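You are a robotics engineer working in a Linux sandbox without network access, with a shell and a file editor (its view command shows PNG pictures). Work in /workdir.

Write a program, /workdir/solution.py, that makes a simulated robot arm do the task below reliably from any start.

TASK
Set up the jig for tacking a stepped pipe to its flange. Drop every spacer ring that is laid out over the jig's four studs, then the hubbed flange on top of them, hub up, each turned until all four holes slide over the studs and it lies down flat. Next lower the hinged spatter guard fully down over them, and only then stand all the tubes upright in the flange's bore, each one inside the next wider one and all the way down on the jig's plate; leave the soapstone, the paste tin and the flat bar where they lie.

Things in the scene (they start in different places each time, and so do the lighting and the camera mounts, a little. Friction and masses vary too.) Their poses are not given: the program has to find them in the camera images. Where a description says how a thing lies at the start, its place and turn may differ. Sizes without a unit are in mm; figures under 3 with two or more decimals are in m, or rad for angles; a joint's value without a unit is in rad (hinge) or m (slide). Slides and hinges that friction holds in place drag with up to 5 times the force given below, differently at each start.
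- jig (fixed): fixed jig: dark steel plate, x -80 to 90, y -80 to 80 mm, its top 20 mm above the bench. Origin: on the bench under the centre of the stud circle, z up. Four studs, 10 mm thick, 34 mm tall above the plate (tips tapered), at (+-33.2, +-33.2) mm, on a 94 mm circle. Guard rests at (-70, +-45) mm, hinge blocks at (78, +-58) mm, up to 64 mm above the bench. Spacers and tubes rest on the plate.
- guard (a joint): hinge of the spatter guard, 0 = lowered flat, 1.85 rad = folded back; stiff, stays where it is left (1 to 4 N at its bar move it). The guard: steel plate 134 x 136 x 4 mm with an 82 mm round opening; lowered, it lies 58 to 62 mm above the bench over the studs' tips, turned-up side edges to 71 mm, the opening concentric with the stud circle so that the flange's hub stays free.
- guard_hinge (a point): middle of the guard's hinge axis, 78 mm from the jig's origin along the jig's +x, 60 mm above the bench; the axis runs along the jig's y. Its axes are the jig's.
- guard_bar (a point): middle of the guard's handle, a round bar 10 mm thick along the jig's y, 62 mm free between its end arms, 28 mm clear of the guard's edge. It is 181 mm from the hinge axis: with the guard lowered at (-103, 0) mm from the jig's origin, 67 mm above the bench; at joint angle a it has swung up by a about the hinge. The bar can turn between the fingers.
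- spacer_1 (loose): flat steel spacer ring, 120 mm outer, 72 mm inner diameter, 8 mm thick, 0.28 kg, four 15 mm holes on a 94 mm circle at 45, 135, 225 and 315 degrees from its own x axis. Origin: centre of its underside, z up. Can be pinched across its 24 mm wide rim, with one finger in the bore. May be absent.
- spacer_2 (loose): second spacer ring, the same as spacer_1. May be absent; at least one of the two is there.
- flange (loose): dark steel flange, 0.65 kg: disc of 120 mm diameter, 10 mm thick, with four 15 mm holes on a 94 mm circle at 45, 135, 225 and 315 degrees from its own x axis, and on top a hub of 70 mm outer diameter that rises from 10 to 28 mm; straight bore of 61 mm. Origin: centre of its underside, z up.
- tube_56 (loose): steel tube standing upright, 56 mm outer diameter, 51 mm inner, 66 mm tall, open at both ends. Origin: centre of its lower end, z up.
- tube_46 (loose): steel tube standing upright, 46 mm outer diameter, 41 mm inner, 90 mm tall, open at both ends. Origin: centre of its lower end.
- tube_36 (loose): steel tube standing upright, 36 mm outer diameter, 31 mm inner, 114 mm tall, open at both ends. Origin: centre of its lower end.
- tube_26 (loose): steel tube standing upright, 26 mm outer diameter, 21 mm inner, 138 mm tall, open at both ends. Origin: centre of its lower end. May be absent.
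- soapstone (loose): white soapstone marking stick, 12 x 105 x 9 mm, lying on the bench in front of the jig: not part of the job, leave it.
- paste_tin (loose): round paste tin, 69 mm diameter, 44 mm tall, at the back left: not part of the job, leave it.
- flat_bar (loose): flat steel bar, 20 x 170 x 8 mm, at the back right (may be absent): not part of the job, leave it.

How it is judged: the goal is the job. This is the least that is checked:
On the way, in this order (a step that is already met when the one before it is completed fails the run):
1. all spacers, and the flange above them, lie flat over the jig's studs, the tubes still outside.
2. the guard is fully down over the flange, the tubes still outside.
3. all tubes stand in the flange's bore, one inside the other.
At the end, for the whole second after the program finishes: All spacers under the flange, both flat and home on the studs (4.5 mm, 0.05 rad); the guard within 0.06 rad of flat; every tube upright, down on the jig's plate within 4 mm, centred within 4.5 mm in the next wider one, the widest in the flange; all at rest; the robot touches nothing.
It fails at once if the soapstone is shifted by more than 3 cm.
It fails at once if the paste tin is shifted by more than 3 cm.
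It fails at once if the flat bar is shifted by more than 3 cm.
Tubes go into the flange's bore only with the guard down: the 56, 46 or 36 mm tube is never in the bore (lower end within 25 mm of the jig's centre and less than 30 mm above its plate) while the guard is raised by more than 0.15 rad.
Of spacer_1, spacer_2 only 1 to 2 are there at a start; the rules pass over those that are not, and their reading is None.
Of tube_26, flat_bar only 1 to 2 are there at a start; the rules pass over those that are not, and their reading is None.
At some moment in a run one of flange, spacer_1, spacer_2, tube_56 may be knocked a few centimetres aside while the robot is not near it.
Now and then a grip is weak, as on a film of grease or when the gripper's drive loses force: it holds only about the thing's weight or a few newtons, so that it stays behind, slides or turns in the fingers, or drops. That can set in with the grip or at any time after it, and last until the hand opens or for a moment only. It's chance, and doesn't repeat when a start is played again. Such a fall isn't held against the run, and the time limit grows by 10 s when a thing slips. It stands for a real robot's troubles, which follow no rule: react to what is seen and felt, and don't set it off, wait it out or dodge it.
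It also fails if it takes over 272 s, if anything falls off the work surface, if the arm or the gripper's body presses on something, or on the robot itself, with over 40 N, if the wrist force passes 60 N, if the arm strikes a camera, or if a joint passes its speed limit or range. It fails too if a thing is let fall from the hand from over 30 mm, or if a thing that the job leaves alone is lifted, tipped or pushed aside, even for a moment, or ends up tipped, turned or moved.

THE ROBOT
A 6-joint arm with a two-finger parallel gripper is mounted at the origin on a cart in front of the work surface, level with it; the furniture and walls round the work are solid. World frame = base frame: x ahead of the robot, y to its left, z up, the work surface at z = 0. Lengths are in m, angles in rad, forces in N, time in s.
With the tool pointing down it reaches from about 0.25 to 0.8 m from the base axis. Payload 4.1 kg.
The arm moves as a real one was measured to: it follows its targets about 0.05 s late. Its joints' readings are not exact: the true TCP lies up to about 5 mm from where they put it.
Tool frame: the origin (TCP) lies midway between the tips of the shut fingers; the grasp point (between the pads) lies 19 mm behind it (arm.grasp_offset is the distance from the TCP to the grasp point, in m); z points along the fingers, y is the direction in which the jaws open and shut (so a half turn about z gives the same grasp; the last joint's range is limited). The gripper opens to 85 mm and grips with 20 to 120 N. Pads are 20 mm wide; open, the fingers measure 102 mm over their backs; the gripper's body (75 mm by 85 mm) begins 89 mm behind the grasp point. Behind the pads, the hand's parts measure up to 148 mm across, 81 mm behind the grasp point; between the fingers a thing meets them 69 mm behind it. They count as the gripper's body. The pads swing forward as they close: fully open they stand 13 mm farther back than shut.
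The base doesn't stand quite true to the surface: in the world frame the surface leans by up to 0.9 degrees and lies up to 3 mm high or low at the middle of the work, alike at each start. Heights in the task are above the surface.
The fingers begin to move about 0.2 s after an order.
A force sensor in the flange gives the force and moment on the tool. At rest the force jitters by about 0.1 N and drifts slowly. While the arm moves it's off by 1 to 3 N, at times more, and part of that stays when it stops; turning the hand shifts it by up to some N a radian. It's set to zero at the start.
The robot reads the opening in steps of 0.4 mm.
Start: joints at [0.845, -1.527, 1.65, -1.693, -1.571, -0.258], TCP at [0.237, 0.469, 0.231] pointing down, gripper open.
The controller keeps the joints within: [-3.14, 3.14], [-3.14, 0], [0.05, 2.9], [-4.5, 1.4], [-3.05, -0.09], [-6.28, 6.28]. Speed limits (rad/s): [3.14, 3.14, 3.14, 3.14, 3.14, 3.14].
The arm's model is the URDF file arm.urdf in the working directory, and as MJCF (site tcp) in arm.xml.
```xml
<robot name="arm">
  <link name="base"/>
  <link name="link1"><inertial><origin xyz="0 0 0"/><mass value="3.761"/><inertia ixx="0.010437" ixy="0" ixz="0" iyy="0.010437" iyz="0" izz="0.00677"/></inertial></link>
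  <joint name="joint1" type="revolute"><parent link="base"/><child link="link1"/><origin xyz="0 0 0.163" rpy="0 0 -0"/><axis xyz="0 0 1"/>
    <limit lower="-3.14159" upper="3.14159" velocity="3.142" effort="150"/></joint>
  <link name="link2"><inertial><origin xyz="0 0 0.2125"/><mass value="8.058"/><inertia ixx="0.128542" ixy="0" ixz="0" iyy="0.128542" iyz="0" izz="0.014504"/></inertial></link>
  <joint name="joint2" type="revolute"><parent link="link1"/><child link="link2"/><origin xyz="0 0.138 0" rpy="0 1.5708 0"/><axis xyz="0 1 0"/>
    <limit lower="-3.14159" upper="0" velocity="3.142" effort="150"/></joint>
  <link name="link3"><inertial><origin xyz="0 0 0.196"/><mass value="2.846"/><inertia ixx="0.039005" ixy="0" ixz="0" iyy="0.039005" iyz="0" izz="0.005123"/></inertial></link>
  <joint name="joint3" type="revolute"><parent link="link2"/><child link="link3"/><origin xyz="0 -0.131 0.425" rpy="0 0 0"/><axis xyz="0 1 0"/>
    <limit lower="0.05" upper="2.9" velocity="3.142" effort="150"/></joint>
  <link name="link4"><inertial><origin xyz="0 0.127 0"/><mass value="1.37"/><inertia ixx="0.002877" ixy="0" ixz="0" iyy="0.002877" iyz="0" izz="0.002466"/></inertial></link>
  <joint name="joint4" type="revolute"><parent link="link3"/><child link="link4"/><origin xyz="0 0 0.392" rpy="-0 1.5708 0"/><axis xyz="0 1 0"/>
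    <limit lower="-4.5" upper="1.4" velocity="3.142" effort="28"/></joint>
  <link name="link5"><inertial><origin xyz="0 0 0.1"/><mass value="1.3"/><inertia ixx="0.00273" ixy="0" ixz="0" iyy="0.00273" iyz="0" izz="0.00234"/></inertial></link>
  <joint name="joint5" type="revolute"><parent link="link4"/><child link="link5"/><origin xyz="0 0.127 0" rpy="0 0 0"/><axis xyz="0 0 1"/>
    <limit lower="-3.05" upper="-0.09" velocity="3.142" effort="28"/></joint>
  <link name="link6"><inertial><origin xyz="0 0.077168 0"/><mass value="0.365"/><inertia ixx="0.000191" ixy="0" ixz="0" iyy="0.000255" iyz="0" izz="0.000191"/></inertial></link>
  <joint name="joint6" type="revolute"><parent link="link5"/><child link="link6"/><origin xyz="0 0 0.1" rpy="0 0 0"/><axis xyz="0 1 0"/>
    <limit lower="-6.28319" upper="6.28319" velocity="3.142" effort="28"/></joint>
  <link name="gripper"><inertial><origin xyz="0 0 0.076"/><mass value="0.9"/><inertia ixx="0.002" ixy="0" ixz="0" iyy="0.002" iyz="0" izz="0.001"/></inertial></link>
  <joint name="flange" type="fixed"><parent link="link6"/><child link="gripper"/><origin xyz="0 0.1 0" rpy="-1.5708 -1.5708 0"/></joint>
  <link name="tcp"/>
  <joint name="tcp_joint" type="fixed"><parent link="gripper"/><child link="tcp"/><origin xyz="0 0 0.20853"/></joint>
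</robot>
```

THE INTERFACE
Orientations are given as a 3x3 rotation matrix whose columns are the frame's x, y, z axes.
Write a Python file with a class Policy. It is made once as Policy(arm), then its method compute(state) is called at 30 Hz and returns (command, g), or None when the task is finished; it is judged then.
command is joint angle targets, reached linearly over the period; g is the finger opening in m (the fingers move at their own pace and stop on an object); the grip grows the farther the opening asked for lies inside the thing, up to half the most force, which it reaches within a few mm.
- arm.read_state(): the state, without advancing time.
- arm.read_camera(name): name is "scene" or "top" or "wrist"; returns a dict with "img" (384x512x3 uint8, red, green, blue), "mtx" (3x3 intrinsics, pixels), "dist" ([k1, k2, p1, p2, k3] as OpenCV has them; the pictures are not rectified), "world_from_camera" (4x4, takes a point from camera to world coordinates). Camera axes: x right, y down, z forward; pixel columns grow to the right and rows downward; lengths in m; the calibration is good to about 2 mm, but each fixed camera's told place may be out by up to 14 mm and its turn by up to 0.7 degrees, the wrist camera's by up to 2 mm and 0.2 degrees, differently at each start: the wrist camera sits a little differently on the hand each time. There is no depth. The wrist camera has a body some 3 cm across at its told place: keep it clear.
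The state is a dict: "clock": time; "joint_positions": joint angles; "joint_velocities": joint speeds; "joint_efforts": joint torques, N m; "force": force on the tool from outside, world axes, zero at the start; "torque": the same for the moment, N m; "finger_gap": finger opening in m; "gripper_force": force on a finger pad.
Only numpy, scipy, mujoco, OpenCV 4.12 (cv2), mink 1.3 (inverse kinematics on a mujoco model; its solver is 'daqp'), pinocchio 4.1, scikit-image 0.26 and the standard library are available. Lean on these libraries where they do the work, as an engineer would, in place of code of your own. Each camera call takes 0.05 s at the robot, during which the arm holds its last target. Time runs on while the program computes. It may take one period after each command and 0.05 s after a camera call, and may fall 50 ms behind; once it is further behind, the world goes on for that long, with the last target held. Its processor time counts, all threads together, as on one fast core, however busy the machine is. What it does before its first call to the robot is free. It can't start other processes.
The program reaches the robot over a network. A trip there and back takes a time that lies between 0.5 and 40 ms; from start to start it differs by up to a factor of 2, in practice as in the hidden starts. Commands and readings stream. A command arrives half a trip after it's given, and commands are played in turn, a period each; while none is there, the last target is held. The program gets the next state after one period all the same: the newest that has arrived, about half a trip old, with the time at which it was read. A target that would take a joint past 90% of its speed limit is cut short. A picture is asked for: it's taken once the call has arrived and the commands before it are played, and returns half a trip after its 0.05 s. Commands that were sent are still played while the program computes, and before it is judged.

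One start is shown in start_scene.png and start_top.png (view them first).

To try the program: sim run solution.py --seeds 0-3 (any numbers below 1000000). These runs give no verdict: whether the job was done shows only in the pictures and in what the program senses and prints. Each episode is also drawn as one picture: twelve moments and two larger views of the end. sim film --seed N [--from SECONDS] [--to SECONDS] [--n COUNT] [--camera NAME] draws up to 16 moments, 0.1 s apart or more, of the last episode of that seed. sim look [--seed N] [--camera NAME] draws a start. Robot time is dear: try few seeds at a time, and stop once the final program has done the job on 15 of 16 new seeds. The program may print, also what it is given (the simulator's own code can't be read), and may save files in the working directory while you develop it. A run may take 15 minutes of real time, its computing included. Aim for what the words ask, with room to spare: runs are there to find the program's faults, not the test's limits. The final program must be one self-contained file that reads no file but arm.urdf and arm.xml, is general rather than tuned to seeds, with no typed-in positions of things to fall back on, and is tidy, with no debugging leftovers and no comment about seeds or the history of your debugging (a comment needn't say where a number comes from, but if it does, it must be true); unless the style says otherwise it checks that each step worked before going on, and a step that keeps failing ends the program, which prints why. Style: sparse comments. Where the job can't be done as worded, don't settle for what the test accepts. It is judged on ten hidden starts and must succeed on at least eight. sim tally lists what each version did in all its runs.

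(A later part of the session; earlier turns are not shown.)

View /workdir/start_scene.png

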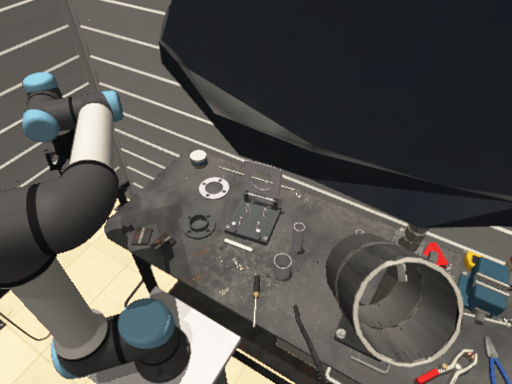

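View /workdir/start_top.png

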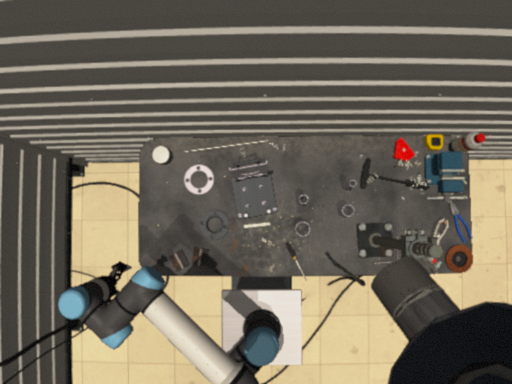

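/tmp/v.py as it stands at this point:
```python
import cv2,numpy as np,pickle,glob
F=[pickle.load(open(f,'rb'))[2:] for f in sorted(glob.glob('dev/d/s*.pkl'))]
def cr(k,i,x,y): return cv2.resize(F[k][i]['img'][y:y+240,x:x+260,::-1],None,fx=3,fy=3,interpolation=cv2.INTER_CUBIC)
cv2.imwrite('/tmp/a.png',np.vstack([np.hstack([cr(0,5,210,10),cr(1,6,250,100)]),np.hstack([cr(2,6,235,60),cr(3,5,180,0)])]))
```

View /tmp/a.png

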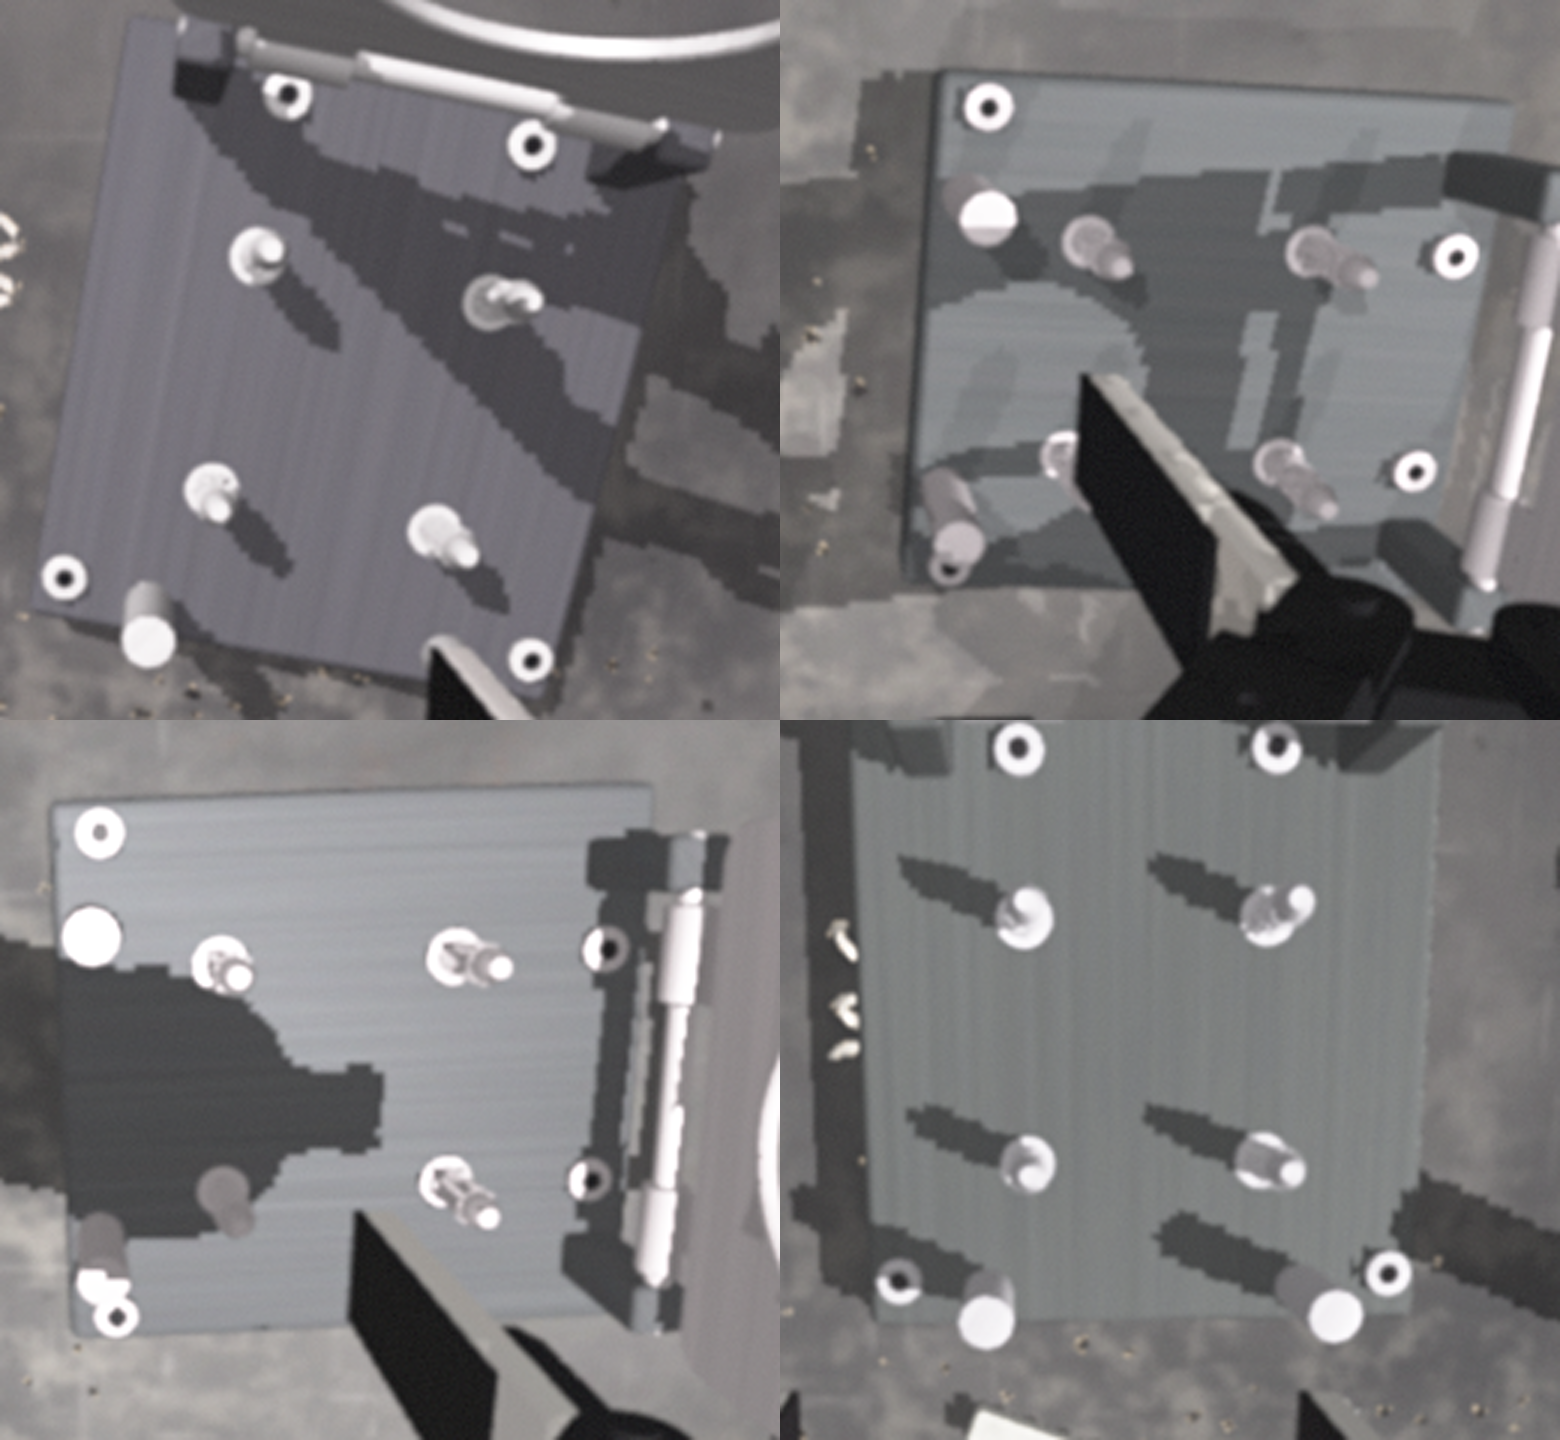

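```bash
cd /workdir; cat > dev/vis.py <<'E'
import cv2
import numpy as np
from scipy.optimize import least_squares
from scipy.spatial.transform import Rotation
cv2.setNumThreads(1)
MM = 1e-3
UP = np.array([0.0, 0.0, 1.0])


def rot(axis, angle):
    return Rotation.from_euler(axis, angle).as_matrix()


def frame(p, R=np.eye(3)):
    T = np.eye(4)
    T[:3, :3], T[:3, 3] = R, p
    return T


def apply(T, points):
    return points @ T[:3, :3].T + T[:3, 3]


def nudge(T, x):
    """T shifted by x[:3] and turned about its own origin by the rotation vector x[3:]."""
    return frame(T[:3, 3] + x[:3], Rotation.from_rotvec(x[3:]).as_matrix() @ T[:3, :3])


def heading(T):
    return np.arctan2(T[1, 0], T[0, 0])


class Shape:
    """Level circular edges (x, y, z, radius in mm; +1 metal inside, -1 metal outside; metal brighter)."""

    def __init__(self, circles):
        self.circles = circles
        rows = []
        for k, (x, y, z, r, side, bright) in enumerate(circles):
            a = np.linspace(0, 2 * np.pi, int(np.clip(3 * r, 16, 120)), endpoint=False)
            c, s, one = np.cos(a), np.sin(a), np.ones_like(a)
            rows.append(np.c_[(x + r * c) * MM, (y + r * s) * MM, z * MM * one, side * c, side * s, 0 * a, bright * one, k * one])
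        rows = np.vstack(rows)
        self.points, self.normals, self.bright, self.ids = rows[:, :3], rows[:, 3:6], rows[:, 6] > 0, rows[:, 7].astype(int)


CORNERS = [(33.23 * a, 33.23 * b) for a in (1, -1) for b in (1, -1)]
SPACER = Shape([(0, 0, 8, 60, 1, 1), (0, 0, 8, 36, -1, 1)] + [(x, y, 8, 7.5, -1, 1) for x, y in CORNERS])
FLANGE = Shape([(0, 0, 10, 60, 1, 0), (0, 0, 28, 35, 1, 0), (0, 0, 28, 30.5, -1, 0)] + [(x, y, 10, 7.5, -1, 0) for x, y in CORNERS])
TUBES = {d: Shape([(0, 0, h, d / 2, 1, 1), (0, 0, h, d / 2 - 2.5, -1, 1)]) for d, h in ((56, 66), (46, 90), (36, 114), (26, 138))}
BOLTS = [(-70, 70), (-70, -70), (76, 35), (76, -35)]
def jig(B=BOLTS,zb=21):
    return Shape([(x, y, 20.3, 8, 1, 1) for x, y in CORNERS] + [(x, y, zb, 6.5, 1, 1) for x, y in B] + [(x, y, zb, 2.6, -1, 1) for x, y in B] + [(-70, y, 58, 6, 1, 1) for y in (45, -45)])
JIG=jig()


class View:
    def __init__(self, shot, T=None):
        self.K = np.array(shot["mtx"], float)
        self.T = np.array(shot["world_from_camera"], float) if T is None else T
        maps = cv2.initUndistortRectifyMap(self.K, np.array(shot["dist"], float), None, self.K, shot["img"].shape[1::-1], cv2.CV_32FC1)
        self.img = cv2.remap(shot["img"].astype(np.float32), *maps, cv2.INTER_CUBIC, borderMode=cv2.BORDER_REPLICATE)
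        self.grey = cv2.GaussianBlur(self.img.mean(axis=2), (0, 0), 0.6)
        self.clear = np.zeros(self.grey.shape, np.float32)
        self.clear[3:-3, 3:-3] = 1
        dark = (self.grey < 38).astype(np.uint8)
        dark[:215] = 0
        self.clear[cv2.dilate(cv2.morphologyEx(dark,cv2.MORPH_OPEN,np.ones((5,5))), np.ones((7, 7))) > 0] = 0

    def project(self, points, T=None):
        T = self.T if T is None else T
        c = (points - T[:3, 3]) @ T[:3, :3] @ self.K.T
        return c[:, :2] / np.maximum(c[:, 2:], 1e-3)

    def sample(self, image, uv):
        uv = uv.astype(np.float32)
        return cv2.remap(image, uv[..., 0], uv[..., 1], cv2.INTER_LINEAR)

    def edges(self, shape, T, reach):
        """Image edges near the shape's outline: indices, places, normals, weights, and how many could be seen."""
        P, N = apply(T, shape.points), shape.normals @ T[:3, :3].T
        uv = self.project(P)
        along = self.project(P + 1e-4 * np.cross(N, T[:3, 2])) - uv
        n = along[:, ::-1] * [1, -1] / np.linalg.norm(along, axis=1, keepdims=True)
        n *= np.sign(np.sum(n * (self.project(P + 1e-4 * N) - uv), axis=1, keepdims=True))
        s = np.arange(-reach - 1, reach + 1.01, 0.5)
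        line = uv[:, None] + s[None, :, None] * n[:, None]
        g = self.sample(self.grey, line)
        seen = self.sample(self.clear, line).min(axis=1) > 0.5
        d = g[:, :-2] - g[:, 2:]
        d = np.where(shape.bright[:, None], d, np.abs(d))
        mid, s = d[:, 1:-1], s[2:-2]
        peak = np.where((mid >= d[:, :-2]) & (mid > d[:, 2:]) & (mid > 0), mid, 0)
        contrast = peak / (g[:, 2:-2] + 15)
        k = np.argmax(contrast / (contrast + 0.05) * np.exp(-0.5 * (s / reach) ** 2), axis=1)
        i = np.arange(len(k))
        a, b, c = d[i, k], d[i, k + 1], d[i, k + 2]
        offset = s[k] + 0.25 * np.clip((a - c) / np.minimum(a - 2 * b + c, -1e-6), -1, 1)
        weight = contrast[i, k] ** 2 / (contrast[i, k] ** 2 + 0.025 ** 2)
        return uv + offset[:, None] * n, n, weight * seen, seen, offset


def fit(shape, T, views, free=(0, 1, 5), reaches=(5, 3, 2, 2)):
    free = list(free)
    for reach in reaches:
        found = [v.edges(shape, T, reach) for v in views]

        def moved(x):
            full = np.zeros(6)
            full[free] = x
            return nudge(T, full * [MM, MM, MM, 0.01, 0.01, 0.01])

        def misfit(x):
            P = apply(moved(x), shape.points)
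            return np.concatenate([np.sum((v.project(P) - e[0]) * e[1], axis=1) * e[2] for v, e in zip(views, found)] + [0.02 * x])
        T = moved(least_squares(misfit, np.zeros(len(free)), loss="cauchy", f_scale=reach / 4, max_nfev=6).x)
    return T, support(shape, T, views)


def support(shape, T, views):
    found = [v.edges(shape, T, 2) for v in views]
    hits = sum(np.sum(e[2] * (np.abs(e[4]) < 0.9)) for e in found)
    return hits / max(sum(e[3].sum() for e in found), 0.3 * len(shape.points))


CELL = 1.5 * MM


def response(view, shape, yaws, lo, hi, base=0.0):
    """Per yaw, how well the shape's outline matches the picture at each cell of the box lo..hi."""
    pad = int(np.abs(shape.points[:, :2]).max() * 1.42 / CELL) + 2
    size = tuple(int(n) + 2 * pad for n in (np.subtract(hi, lo) / CELL).round())
    total = np.zeros((len(yaws), size[1], size[0]), np.float32)
    seen = np.zeros_like(total)
    log = np.log(view.grey + 15)
    for z in np.unique(shape.points[:, 2].round(2)):
        level = shape.points[:, 2].round(2) == z
        origin = np.r_[np.array(lo) - pad * CELL, base + shape.points[level, 2].mean()]
        H = view.K @ view.T[:3, :3].T @ np.c_[[CELL, 0, 0], [0, CELL, 0], origin - view.T[:3, 3]]
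        flat, clear = (cv2.warpPerspective(im, H, size, flags=cv2.INTER_LINEAR | cv2.WARP_INVERSE_MAP) for im in (log, view.clear))
        clear = cv2.erode(clear, np.ones((3, 3)))
        gx, gy = cv2.Sobel(flat, -1, 1, 0, scale=1 / 8), cv2.Sobel(flat, -1, 0, 1, scale=1 / 8)
        scale = 1 / np.sqrt(gx * gx + gy * gy + 0.015 ** 2)
        gx, gy = gx * scale * clear, gy * scale * clear
        for k, yaw in enumerate(yaws):
            R = rot("z", yaw)
            ij = ((shape.points[level] @ R.T)[:, :2] / CELL).round().astype(int) + pad
            nx, ny, _ = (shape.normals[level] @ R.T).T
            if shape.bright.all():
                terms = [(gx, -nx), (gy, -ny)]
            else:
                terms = [(gx * gx - gy * gy, nx * nx - ny * ny), (2 * gx * gy, 2 * nx * ny)]
            for out, (field, w) in zip((total, total, seen), terms + [(clear, 1.0)]):
                kernel = np.zeros((2 * pad + 1, 2 * pad + 1), np.float32)
                np.add.at(kernel, (ij[:, 1], ij[:, 0]), w)
                out[k] += cv2.filter2D(field, -1, kernel)
    return total[:, pad:-pad, pad:-pad], seen[:, pad:-pad, pad:-pad]


def search(shape, views, lo, hi, yaws=(0,), count=1, base=0.0):
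    score = 0
    for v in views:
        total, seen = response(v, shape, yaws, lo, hi, base)
        score = np.maximum(score, total / np.maximum(seen, 0.7 * len(shape.points)))
    out = []
    for _ in range(count):
        k, j, i = np.unravel_index(score.argmax(), score.shape)
        out.append((frame([lo[0] + i * CELL, lo[1] + j * CELL, base], rot("z", yaws[k])), score[k, j, i]))
        score[:, max(j - 15, 0):j + 16, max(i - 15, 0):i + 16] = 0
    return out
E
cat > dev/t1.py <<'E'
import sys;sys.path.insert(0,'dev')
from vis import *
import pickle,glob,time
np.set_printoptions(precision=1,suppress=True)
SP=Shape(SPACER.circles[:2]);FL=Shape(FLANGE.circles[:3])
for f in sorted(glob.glob('dev/d/s*.pkl')):
    V=[View(c) for c in pickle.load(open(f,'rb'))[2:]];print(f)
    lo,hi=(.3,-.45),(.75,.5)
    for n,s in [('sp',SP),('fl',FL)]+list(TUBES.items()):
        t=time.process_time();r=search(s,V[:5],lo,hi,count=4);print(n,[(T[:2,3]*1000,round(float(q),2)) for T,q in r],round(time.process_time()-t,2))
    t=time.process_time();r=search(Shape(JIG.circles[:4]),V[2:3],(.35,-.2),(.7,.2),yaws=np.arange(-.5,.51,.05),count=3);print('jig',[(T[:2,3]*1000,round(heading(T),2),round(float(q),2)) for T,q in r],time.process_time()-t)
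    T=r[0][0]
    for i in [2,3,4,5,6,7]:
        U,q=fit(Shape(JIG.circles[:4]),T,[V[i]],(0,1,2,5),(6,4,3,2,2));print(i,U[:3,3]*1000,round(heading(U),3),round(q,2))
E
python dev/t1.py | sed 's/array//g;s/np.float64//g'
```

```text
dev/d/s458186.pkl
sp [(([417., 177.]), 0.99), (([523.5, 340.5]), 0.67), (([397.5,  85.5]), 0.4), (([ 504. , -184.5]), 0.36)] 0.77
fl [(([423., 180.]), 0.77), (([525., 333.]), 0.75), (([ 448.5, -237. ]), 0.43), (([666. , 346.5]), 0.4)] 1.45
56 [(([ 457.5, -231. ]), 0.81), (([ 576., -414.]), 0.4), (([531., 309.]), 0.32), (([ 360. , -427.5]), 0.27)] 0.79
46 [(([ 571.5, -394.5]), 0.84), (([ 370.5, -111. ]), 0.34), (([ 379.5, -409.5]), 0.34), (([ 466.5, -225. ]), 0.34)] 0.86
36 [(([ 451.5, -334.5]), 0.9), (([ 390. , -388.5]), 0.71), (([ 567., -375.]), 0.52), (([367.5, 234. ]), 0.43)] 0.79
26 [(([ 585., -261.]), 0.92), (([523.5, -25.5]), 0.45), (([403.5, 153. ]), 0.42), (([ 433.5, -120. ]), 0.42)] 0.64
jig [(([480.5, -50. ]), (-0.2), 0.88), (([546.5, -62. ]), (-0.15), 0.62), (([ 353., -125.]), (0.1), 0.6)] 3.03358024
2 [479.8 -51.    1.9] -0.183 0.86
3 [480.1 -50.2   2. ] -0.189 0.71
4 [480.3 -49.7   1.4] -0.186 0.78
5 [480.  -50.7   0.7] -0.182 0.81
6 [481.6 -51.7   0.6] -0.183 0.79
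7 [482.5 -50.2   1.1] -0.186 0.82
dev/d/s464775.pkl
sp [(([621. , 253.5]), 1.0), (([423. , 223.5]), 1.0), (([483. , 409.5]), 0.7), (([ 306., -138.]), 0.43)] 0.61
fl [(([621. , 253.5]), 0.92), (([423. , 226.5]), 0.83), (([484.5, 406.5]), 0.81), (([525., -15.]), 0.4)] 1.31
56 [(([ 439.5, -298.5]), 0.73), (([ 393. , -136.5]), 0.41), (([532.5,  12. ]), 0.33), (([523.5, -36. ]), 0.31)] 0.85
46 [(([ 405., -144.]), 0.85), (([ 447. , -289.5]), 0.46), (([ 382.5, -403.5]), 0.39), (([616.5, 211.5]), 0.35)] 0.83
36 [(([ 537., -210.]), 0.91), (([ 391.5, -384. ]), 0.64), (([ 462., -279.]), 0.49), (([ 418.5, -150. ]), 0.43)] 0.65
26 [(([ 547.5, -286.5]), 0.99), (([585., -90.]), 0.44), (([ 477., -273.]), 0.43), (([ 375., -237.]), 0.41)] 0.65
jig [(([569.,  -5.]), (-0.05), 0.92), (([ 368. , -102.5]), (-0.35), 0.65), (([425. , -87.5]), (-0.25), 0.64)] 0.9243383150000017
2 [568.6  -4.9   3. ] -0.045 0.95
3 [568.7  -4.8   5.3] -0.047 0.8
4 [568.6  -4.4   4.2] -0.049 0.79
5 [568.9  -5.    1.8] -0.046 0.84
6 [567.2  -8.   -0.4] -0.047 0.79
7 [569.5  -9.8   0.6] -0.048 0.83
dev/d/s488636.pkl
sp [(([535.5, 424.5]), 1.0), (([559.5, 238.5]), 1.0), (([405., 210.]), 0.78), (([ 408., -273.]), 0.36)] 0.61
fl [(([558., 240.]), 0.77), (([535.5, 420. ]), 0.77), (([408. , 205.5]), 0.66), (([ 397.5, -264. ]), 0.51)] 1.18
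56 [(([ 418.5, -241.5]), 0.93), (([ 372., -426.]), 0.34), (([ 511.5, -304.5]), 0.32), (([426. , 199.5]), 0.31)] 0.79
46 [(([ 516., -282.]), 0.97), (([ 382.5, -406.5]), 0.41), (([417., 234.]), 0.38), (([ 450. , -232.5]), 0.33)] 0.93
36 [(([ 609. , -364.5]), 0.97), (([ 394.5, -385.5]), 0.55), (([ 520.5, -261. ]), 0.41), (([ 586.5, -315. ]), 0.4)] 0.75
26 [(([ 591. , -160.5]), 0.96), (([477. ,  55.5]), 0.4), (([ 495. , -238.5]), 0.39), (([460.5, 231. ]), 0.38)] 0.57
jig [(([528.5,  29.5]), (-0.0), 0.78), (([459.5,  26.5]), (0.1), 0.65), (([594.5,  32.5]), (0.05), 0.62)] 0.8688523609999983
2 [530.6  29.6   4.6] 0.04 0.78
3 [530.7  29.9   5. ] 0.035 0.83
4 [531.   30.    4.6] 0.034 0.76
5 [531.2  29.5   2.1] 0.041 0.81
6 [529.6  29.    3. ] 0.038 0.79
7 [530.4  27.7   2.3] 0.037 0.74
dev/d/s492041.pkl
sp [(([543. , 259.5]), 1.0), (([474., 423.]), 1.0), (([391.5, 208.5]), 0.83), (([303., 249.]), 0.37)] 0.63
fl [(([474. , 424.5]), 0.91), (([543. , 262.5]), 0.85), (([391.5, 213. ]), 0.77), (([ 534. , -244.5]), 0.47)] 1.36
56 [(([ 534. , -241.5]), 0.87), (([651. , 298.5]), 0.39), (([ 372. , -424.5]), 0.34), (([409.5, 199.5]), 0.31)] 0.88
46 [(([ 496.5, -319.5]), 0.88), (([ 382.5, -405. ]), 0.53), (([565.5,  33. ]), 0.33), (([412.5, 264. ]), 0.33)] 0.82
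36 [(([ 645., -303.]), 0.95), (([ 393., -384.]), 0.62), (([ 394.5, -240. ]), 0.38), (([694.5, 387. ]), 0.35)] 0.7
26 [(([ 412.5, -225. ]), 0.99), (([ 633., -216.]), 0.48), (([487.5,  64.5]), 0.45), (([430.5, -12. ]), 0.41)] 0.62
jig [(([507.5, -30.5]), (-0.0), 0.73), (([ 387.5, -108.5]), (-0.15), 0.71), (([573.5, -30.5]), (-0.0), 0.7)] 1.0275570619999996
2 [508.3 -29.3   2.7] 0.014 0.81
3 [508.7 -28.5   4.8] 0.015 0.76
4 [509.1 -28.3   4.1] 0.016 0.76
5 [509.2 -29.    2.4] 0.015 0.81
6 [508.3 -30.1   2. ] 0.018 0.78
7 [509.  -31.    1.9] 0.013 0.82
```

```bash
cd /workdir; cat > dev/t2.py <<'E'
import sys;sys.path.insert(0,'dev')
from vis import *
import pickle,glob,time
np.set_printoptions(precision=2,suppress=True)
J=[(.480,-.0507,-.183),(.5686,-.005,-.046),(.531,.0297,.038),(.509,-.029,.015)]
W=Shape(JIG.circles[:4]);ims=[]
for f,j in zip(sorted(glob.glob('dev/d/s*.pkl')),J):
    V=[View(c) for c in pickle.load(open(f,'rb'))[2:]]
    v=V[5 if j[0]<.52 else 6]
    T,_=fit(W,frame([j[0],j[1],.002],rot('z',j[2])),[v],(0,1,2,5))
    o=apply(T,np.array([-.1,-.1,.0203]));H=v.K@v.T[:3,:3].T@np.c_[T[:3,0]*.00025,T[:3,1]*.00025,o-v.T[:3,3]]
    im=cv2.warpPerspective(v.img,H,(800,800),flags=cv2.INTER_CUBIC|cv2.WARP_INVERSE_MAP).clip(0,255).astype(np.uint8)[:,:,::-1].copy()
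    for x,y,z,r,*_ in JIG.circles[:12]: cv2.circle(im,(int(400+4*x),int(400+4*y)),int(4*r),(0,0,255),1)
    ims.append(im)
cv2.imwrite('/tmp/a.png',np.vstack([np.hstack(ims[:2]),np.hstack(ims[2:])]))
E
python dev/t2.py
```

View /tmp/a.png

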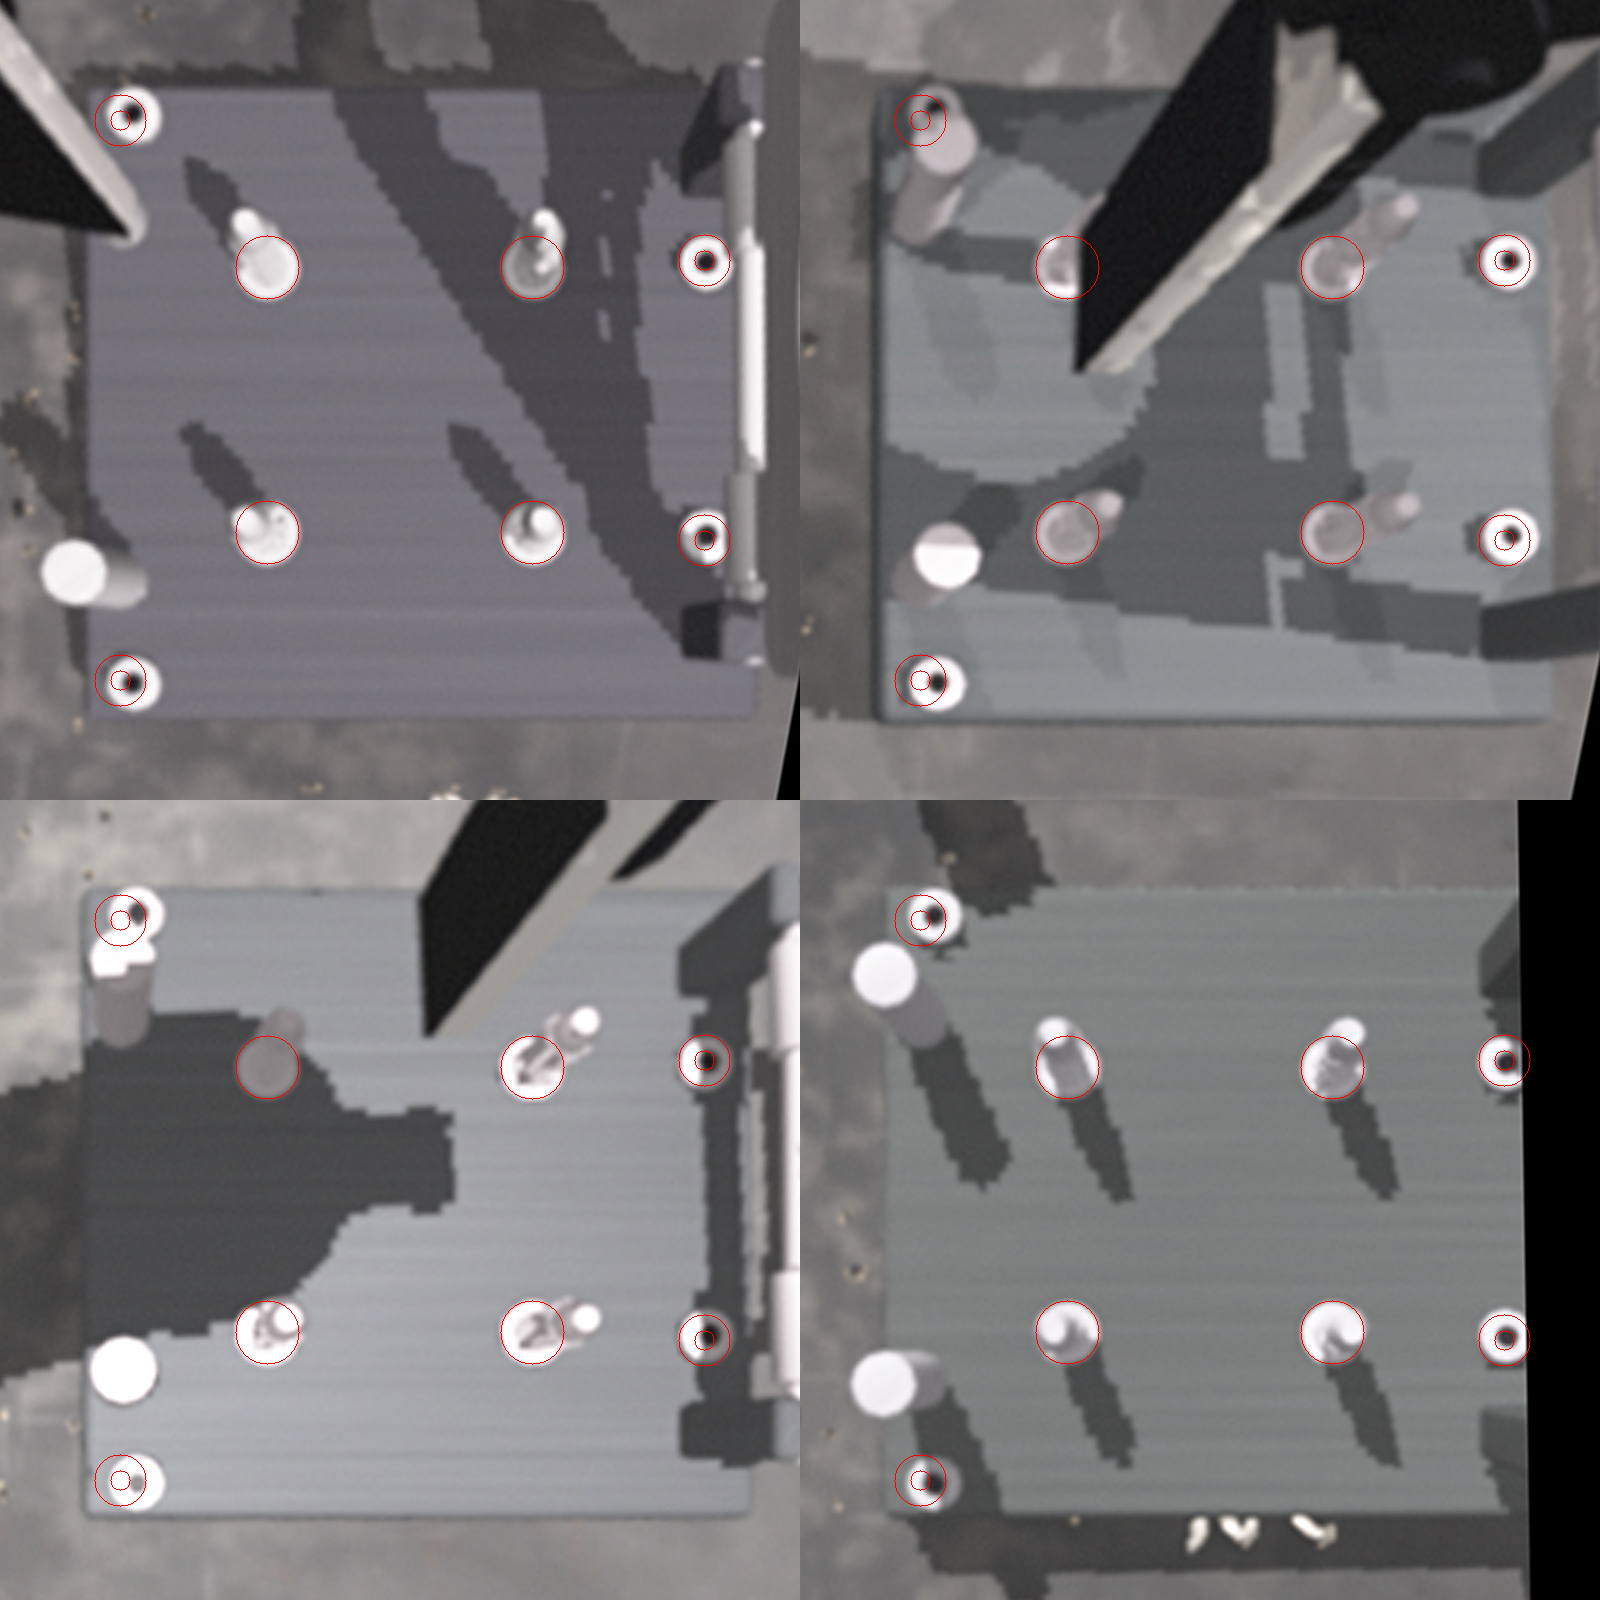

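```bash
cd /workdir; cat > dev/t3.py <<'E'
import sys;sys.path.insert(0,'dev')
from vis import *
import pickle,glob,time
np.set_printoptions(precision=2,suppress=True,linewidth=150)
J=[(.480,-.0507,-.183),(.5686,-.005,-.046),(.531,.0297,.038),(.509,-.029,.015)]
def mk(m):
    x1,y1,x2,y2,zb,rb,rs,rw,rr,zr=np.array([-66.5,70,76,35,21,7,2.7,8,7,58])+m
    B=[(x1,y1),(x1,-y1),(x2,y2),(x2,-y2)]
    C=[(x, y, 20.3, rw, 1, 1) for x, y in CORNERS] + [(x, y, zb, rb, 1, 1) for x, y in B] + [(x, y, zb, rs, -1, 1) for x, y in B] + [(-70, y, zr, rr, 1, 1) for y in (45, -45)]
    s=Shape([(0,0,0,8,c[4],1) for c in C]);a=np.array(C)[s.ids];s.points=(a[:,:3]+s.normals*(a[:,4]*a[:,3])[:,None])*MM;return s
for f,j in zip(sorted(glob.glob('dev/d/s*.pkl')),J):
  for usef in (0,1):
    V=[View(c) for c in pickle.load(open(f,'rb'))[2:]][2:8]
    T0=frame([j[0],j[1],.002],rot('z',j[2]));C0=[v.T for v in V];K0=V[0].K.copy()
    x=np.zeros(23);S=np.array([MM]*3+[.01745]*3)
    def setx(x):
        for v,c in zip(V,C0):
            v.T=c@nudge(np.eye(4),x[6:12]*S);v.K=K0.copy();v.K[[0,1],[0,1]]*=1+usef*x[22]/100
        return nudge(T0,x[:6]*S),mk(x[12:22])
    for reach in (5,3,2,2,2):
        T,s=setx(x);E=[v.edges(s,T,reach) for v in V]
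        def r(x):
            T,s=setx(x);P=apply(T,s.points)
            return np.concatenate([np.sum((v.project(P) - e[0]) * e[1], axis=1) * e[2] for v, e in zip(V,E)]+[.02*x,x[6:9]*.2,x[9:12]*1])
        R=least_squares(r,x,loss='cauchy',f_scale=reach/5,max_nfev=8);x=R.x
    print('jig',x[:6],'cam',x[6:12],'f',x[22].round(2),'\n  model',np.array([-66.5,70,76,35,21,7,2.7,8,7,58])+x[12:22],R.cost)
    T,s=setx(x)
    print('  ',*[(fit(s,T,[v],(0,1,2,5),(2,2))[0][:3,3]-T[:3,3])*1000 for v in V])
E
python dev/t3.py
```

```text
jig [ 1.04  0.79  0.22  0.64  0.75 -0.04] cam [ 0.08 -0.15 -0.03  0.13 -0.05 -0.04] f 0.0 
  model [-65.79  70.22  75.76  33.95  22.93   6.55   2.27   7.85   7.06  56.91] 74.85579531599339
   [ 0.14 -0.34  0.72] [ 0.5  -0.4   1.44] [-0.13  0.7  -0.94] [-0.13 -0.1  -0.64] [ 0.06  0.01 -0.2 ] [ 0.02 -0.05 -0.11]
jig [ 1.02  0.7  -3.45  0.59  0.64 -0.06] cam [ 0.29 -1.22 -0.24  0.07 -0.09 -0.02] f 1.12 
  model [-65.83  70.27  75.85  33.99  22.85   6.56   2.25   7.84   7.06  57.05] 68.36239870516677
   [-0.35 -0.18 -0.68] [ 0.13 -0.19  0.22] [-0.17  0.83 -1.13] [-0.08 -0.09 -0.42] [ 0.06 -0.07 -0.26] [-0.02 -0.01  0.22]
jig [-0.44 -2.3   1.48  0.53  0.55 -0.13] cam [ 1.22 -0.08 -0.   -0.07  0.2   0.12] f 0.0 
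  model [-65.83  70.16  75.46  33.86  23.24   6.44   2.19   7.83   6.79  57.46] 54.55113780991947
   [-0.12 -0.31  0.23] [ 0.06 -0.04  0.47] [0.04 0.13 0.01] [-0.06  0.06 -0.83] [ 0.05  0.04 -0.16] [ 0.31 -0.07 -0.8 ]
jig [-0.36 -2.26 -1.34  0.54  0.53 -0.13] cam [ 1.65 -0.45 -0.11 -0.02  0.13  0.11] f 0.86 
  model [-65.84  70.17  75.33  33.84  23.15   6.44   2.2    7.84   6.79  57.52] 52.072249193607206
   [-0.2  -0.16 -0.46] [ 0.03 -0.05  0.21] [0.03 0.1  0.28] [-0.03 -0.02 -0.32] [ 0.08  0.02 -0.16] [ 0.21 -0.09 -0.61]
jig [-0.83 -1.09  2.32  0.58  0.65  0.04] cam [-0.09  1.45  0.24  0.13  0.2   0.06] f 0.0 
  model [-65.76  70.2   75.55  33.78  23.4    6.65   2.17   8.1    7.06  57.22] 72.84954393068772
   [ 0.02 -0.37  0.14] [-0.12  0.29 -0.32] [0.11 0.06 0.15] [-0.11  0.05 -0.85] [ 0.01  0.02 -0.13] [ 0.11  0.   -0.33]
jig [-0.77 -1.11 -0.15  0.52  0.62  0.02] cam [0.35 0.85 0.16 0.12 0.12 0.07] f 0.75 
  model [-65.79  70.22  75.48  33.74  23.41   6.66   2.18   8.1    7.07  57.24] 72.91219584981926
   [-0.24 -0.18 -0.71] [-0.22  0.36 -0.61] [ 0.14 -0.02  0.38] [-0.08  0.01 -0.61] [ 0.02  0.01 -0.08] [ 0.07 -0.01 -0.26]
jig [-0.44 -0.64  1.69  0.66  0.69 -0.06] cam [0.22 1.31 0.23 0.16 0.13 0.08] f 0.0 
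  model [-65.72  70.19  75.8   33.89  23.1    6.54   2.39   7.85   6.95  57.04] 75.96794286419136
   [ 0.25 -0.56  1.24] [ 0.29 -0.31  1.12] [ 0.1   0.29 -0.07] [-0.08 -0.09 -0.66] [ 0.05 -0.07 -0.35] [ 0.03 -0.04 -0.17]
jig [-0.44 -0.74 -2.54  0.59  0.63 -0.1 ] cam [0.59 0.17 0.01 0.11 0.06 0.11] f 1.3 
  model [-65.72  70.2   75.88  33.89  23.14   6.56   2.36   7.83   6.95  57.22] 72.74071884297027
   [-0.29 -0.27 -0.44] [-0.03 -0.15 -0.04] [ 0.08  0.39 -0.19] [-0.03 -0.07 -0.37] [ 0.04 -0.1  -0.34] [-0.03 -0.01  0.09]
```

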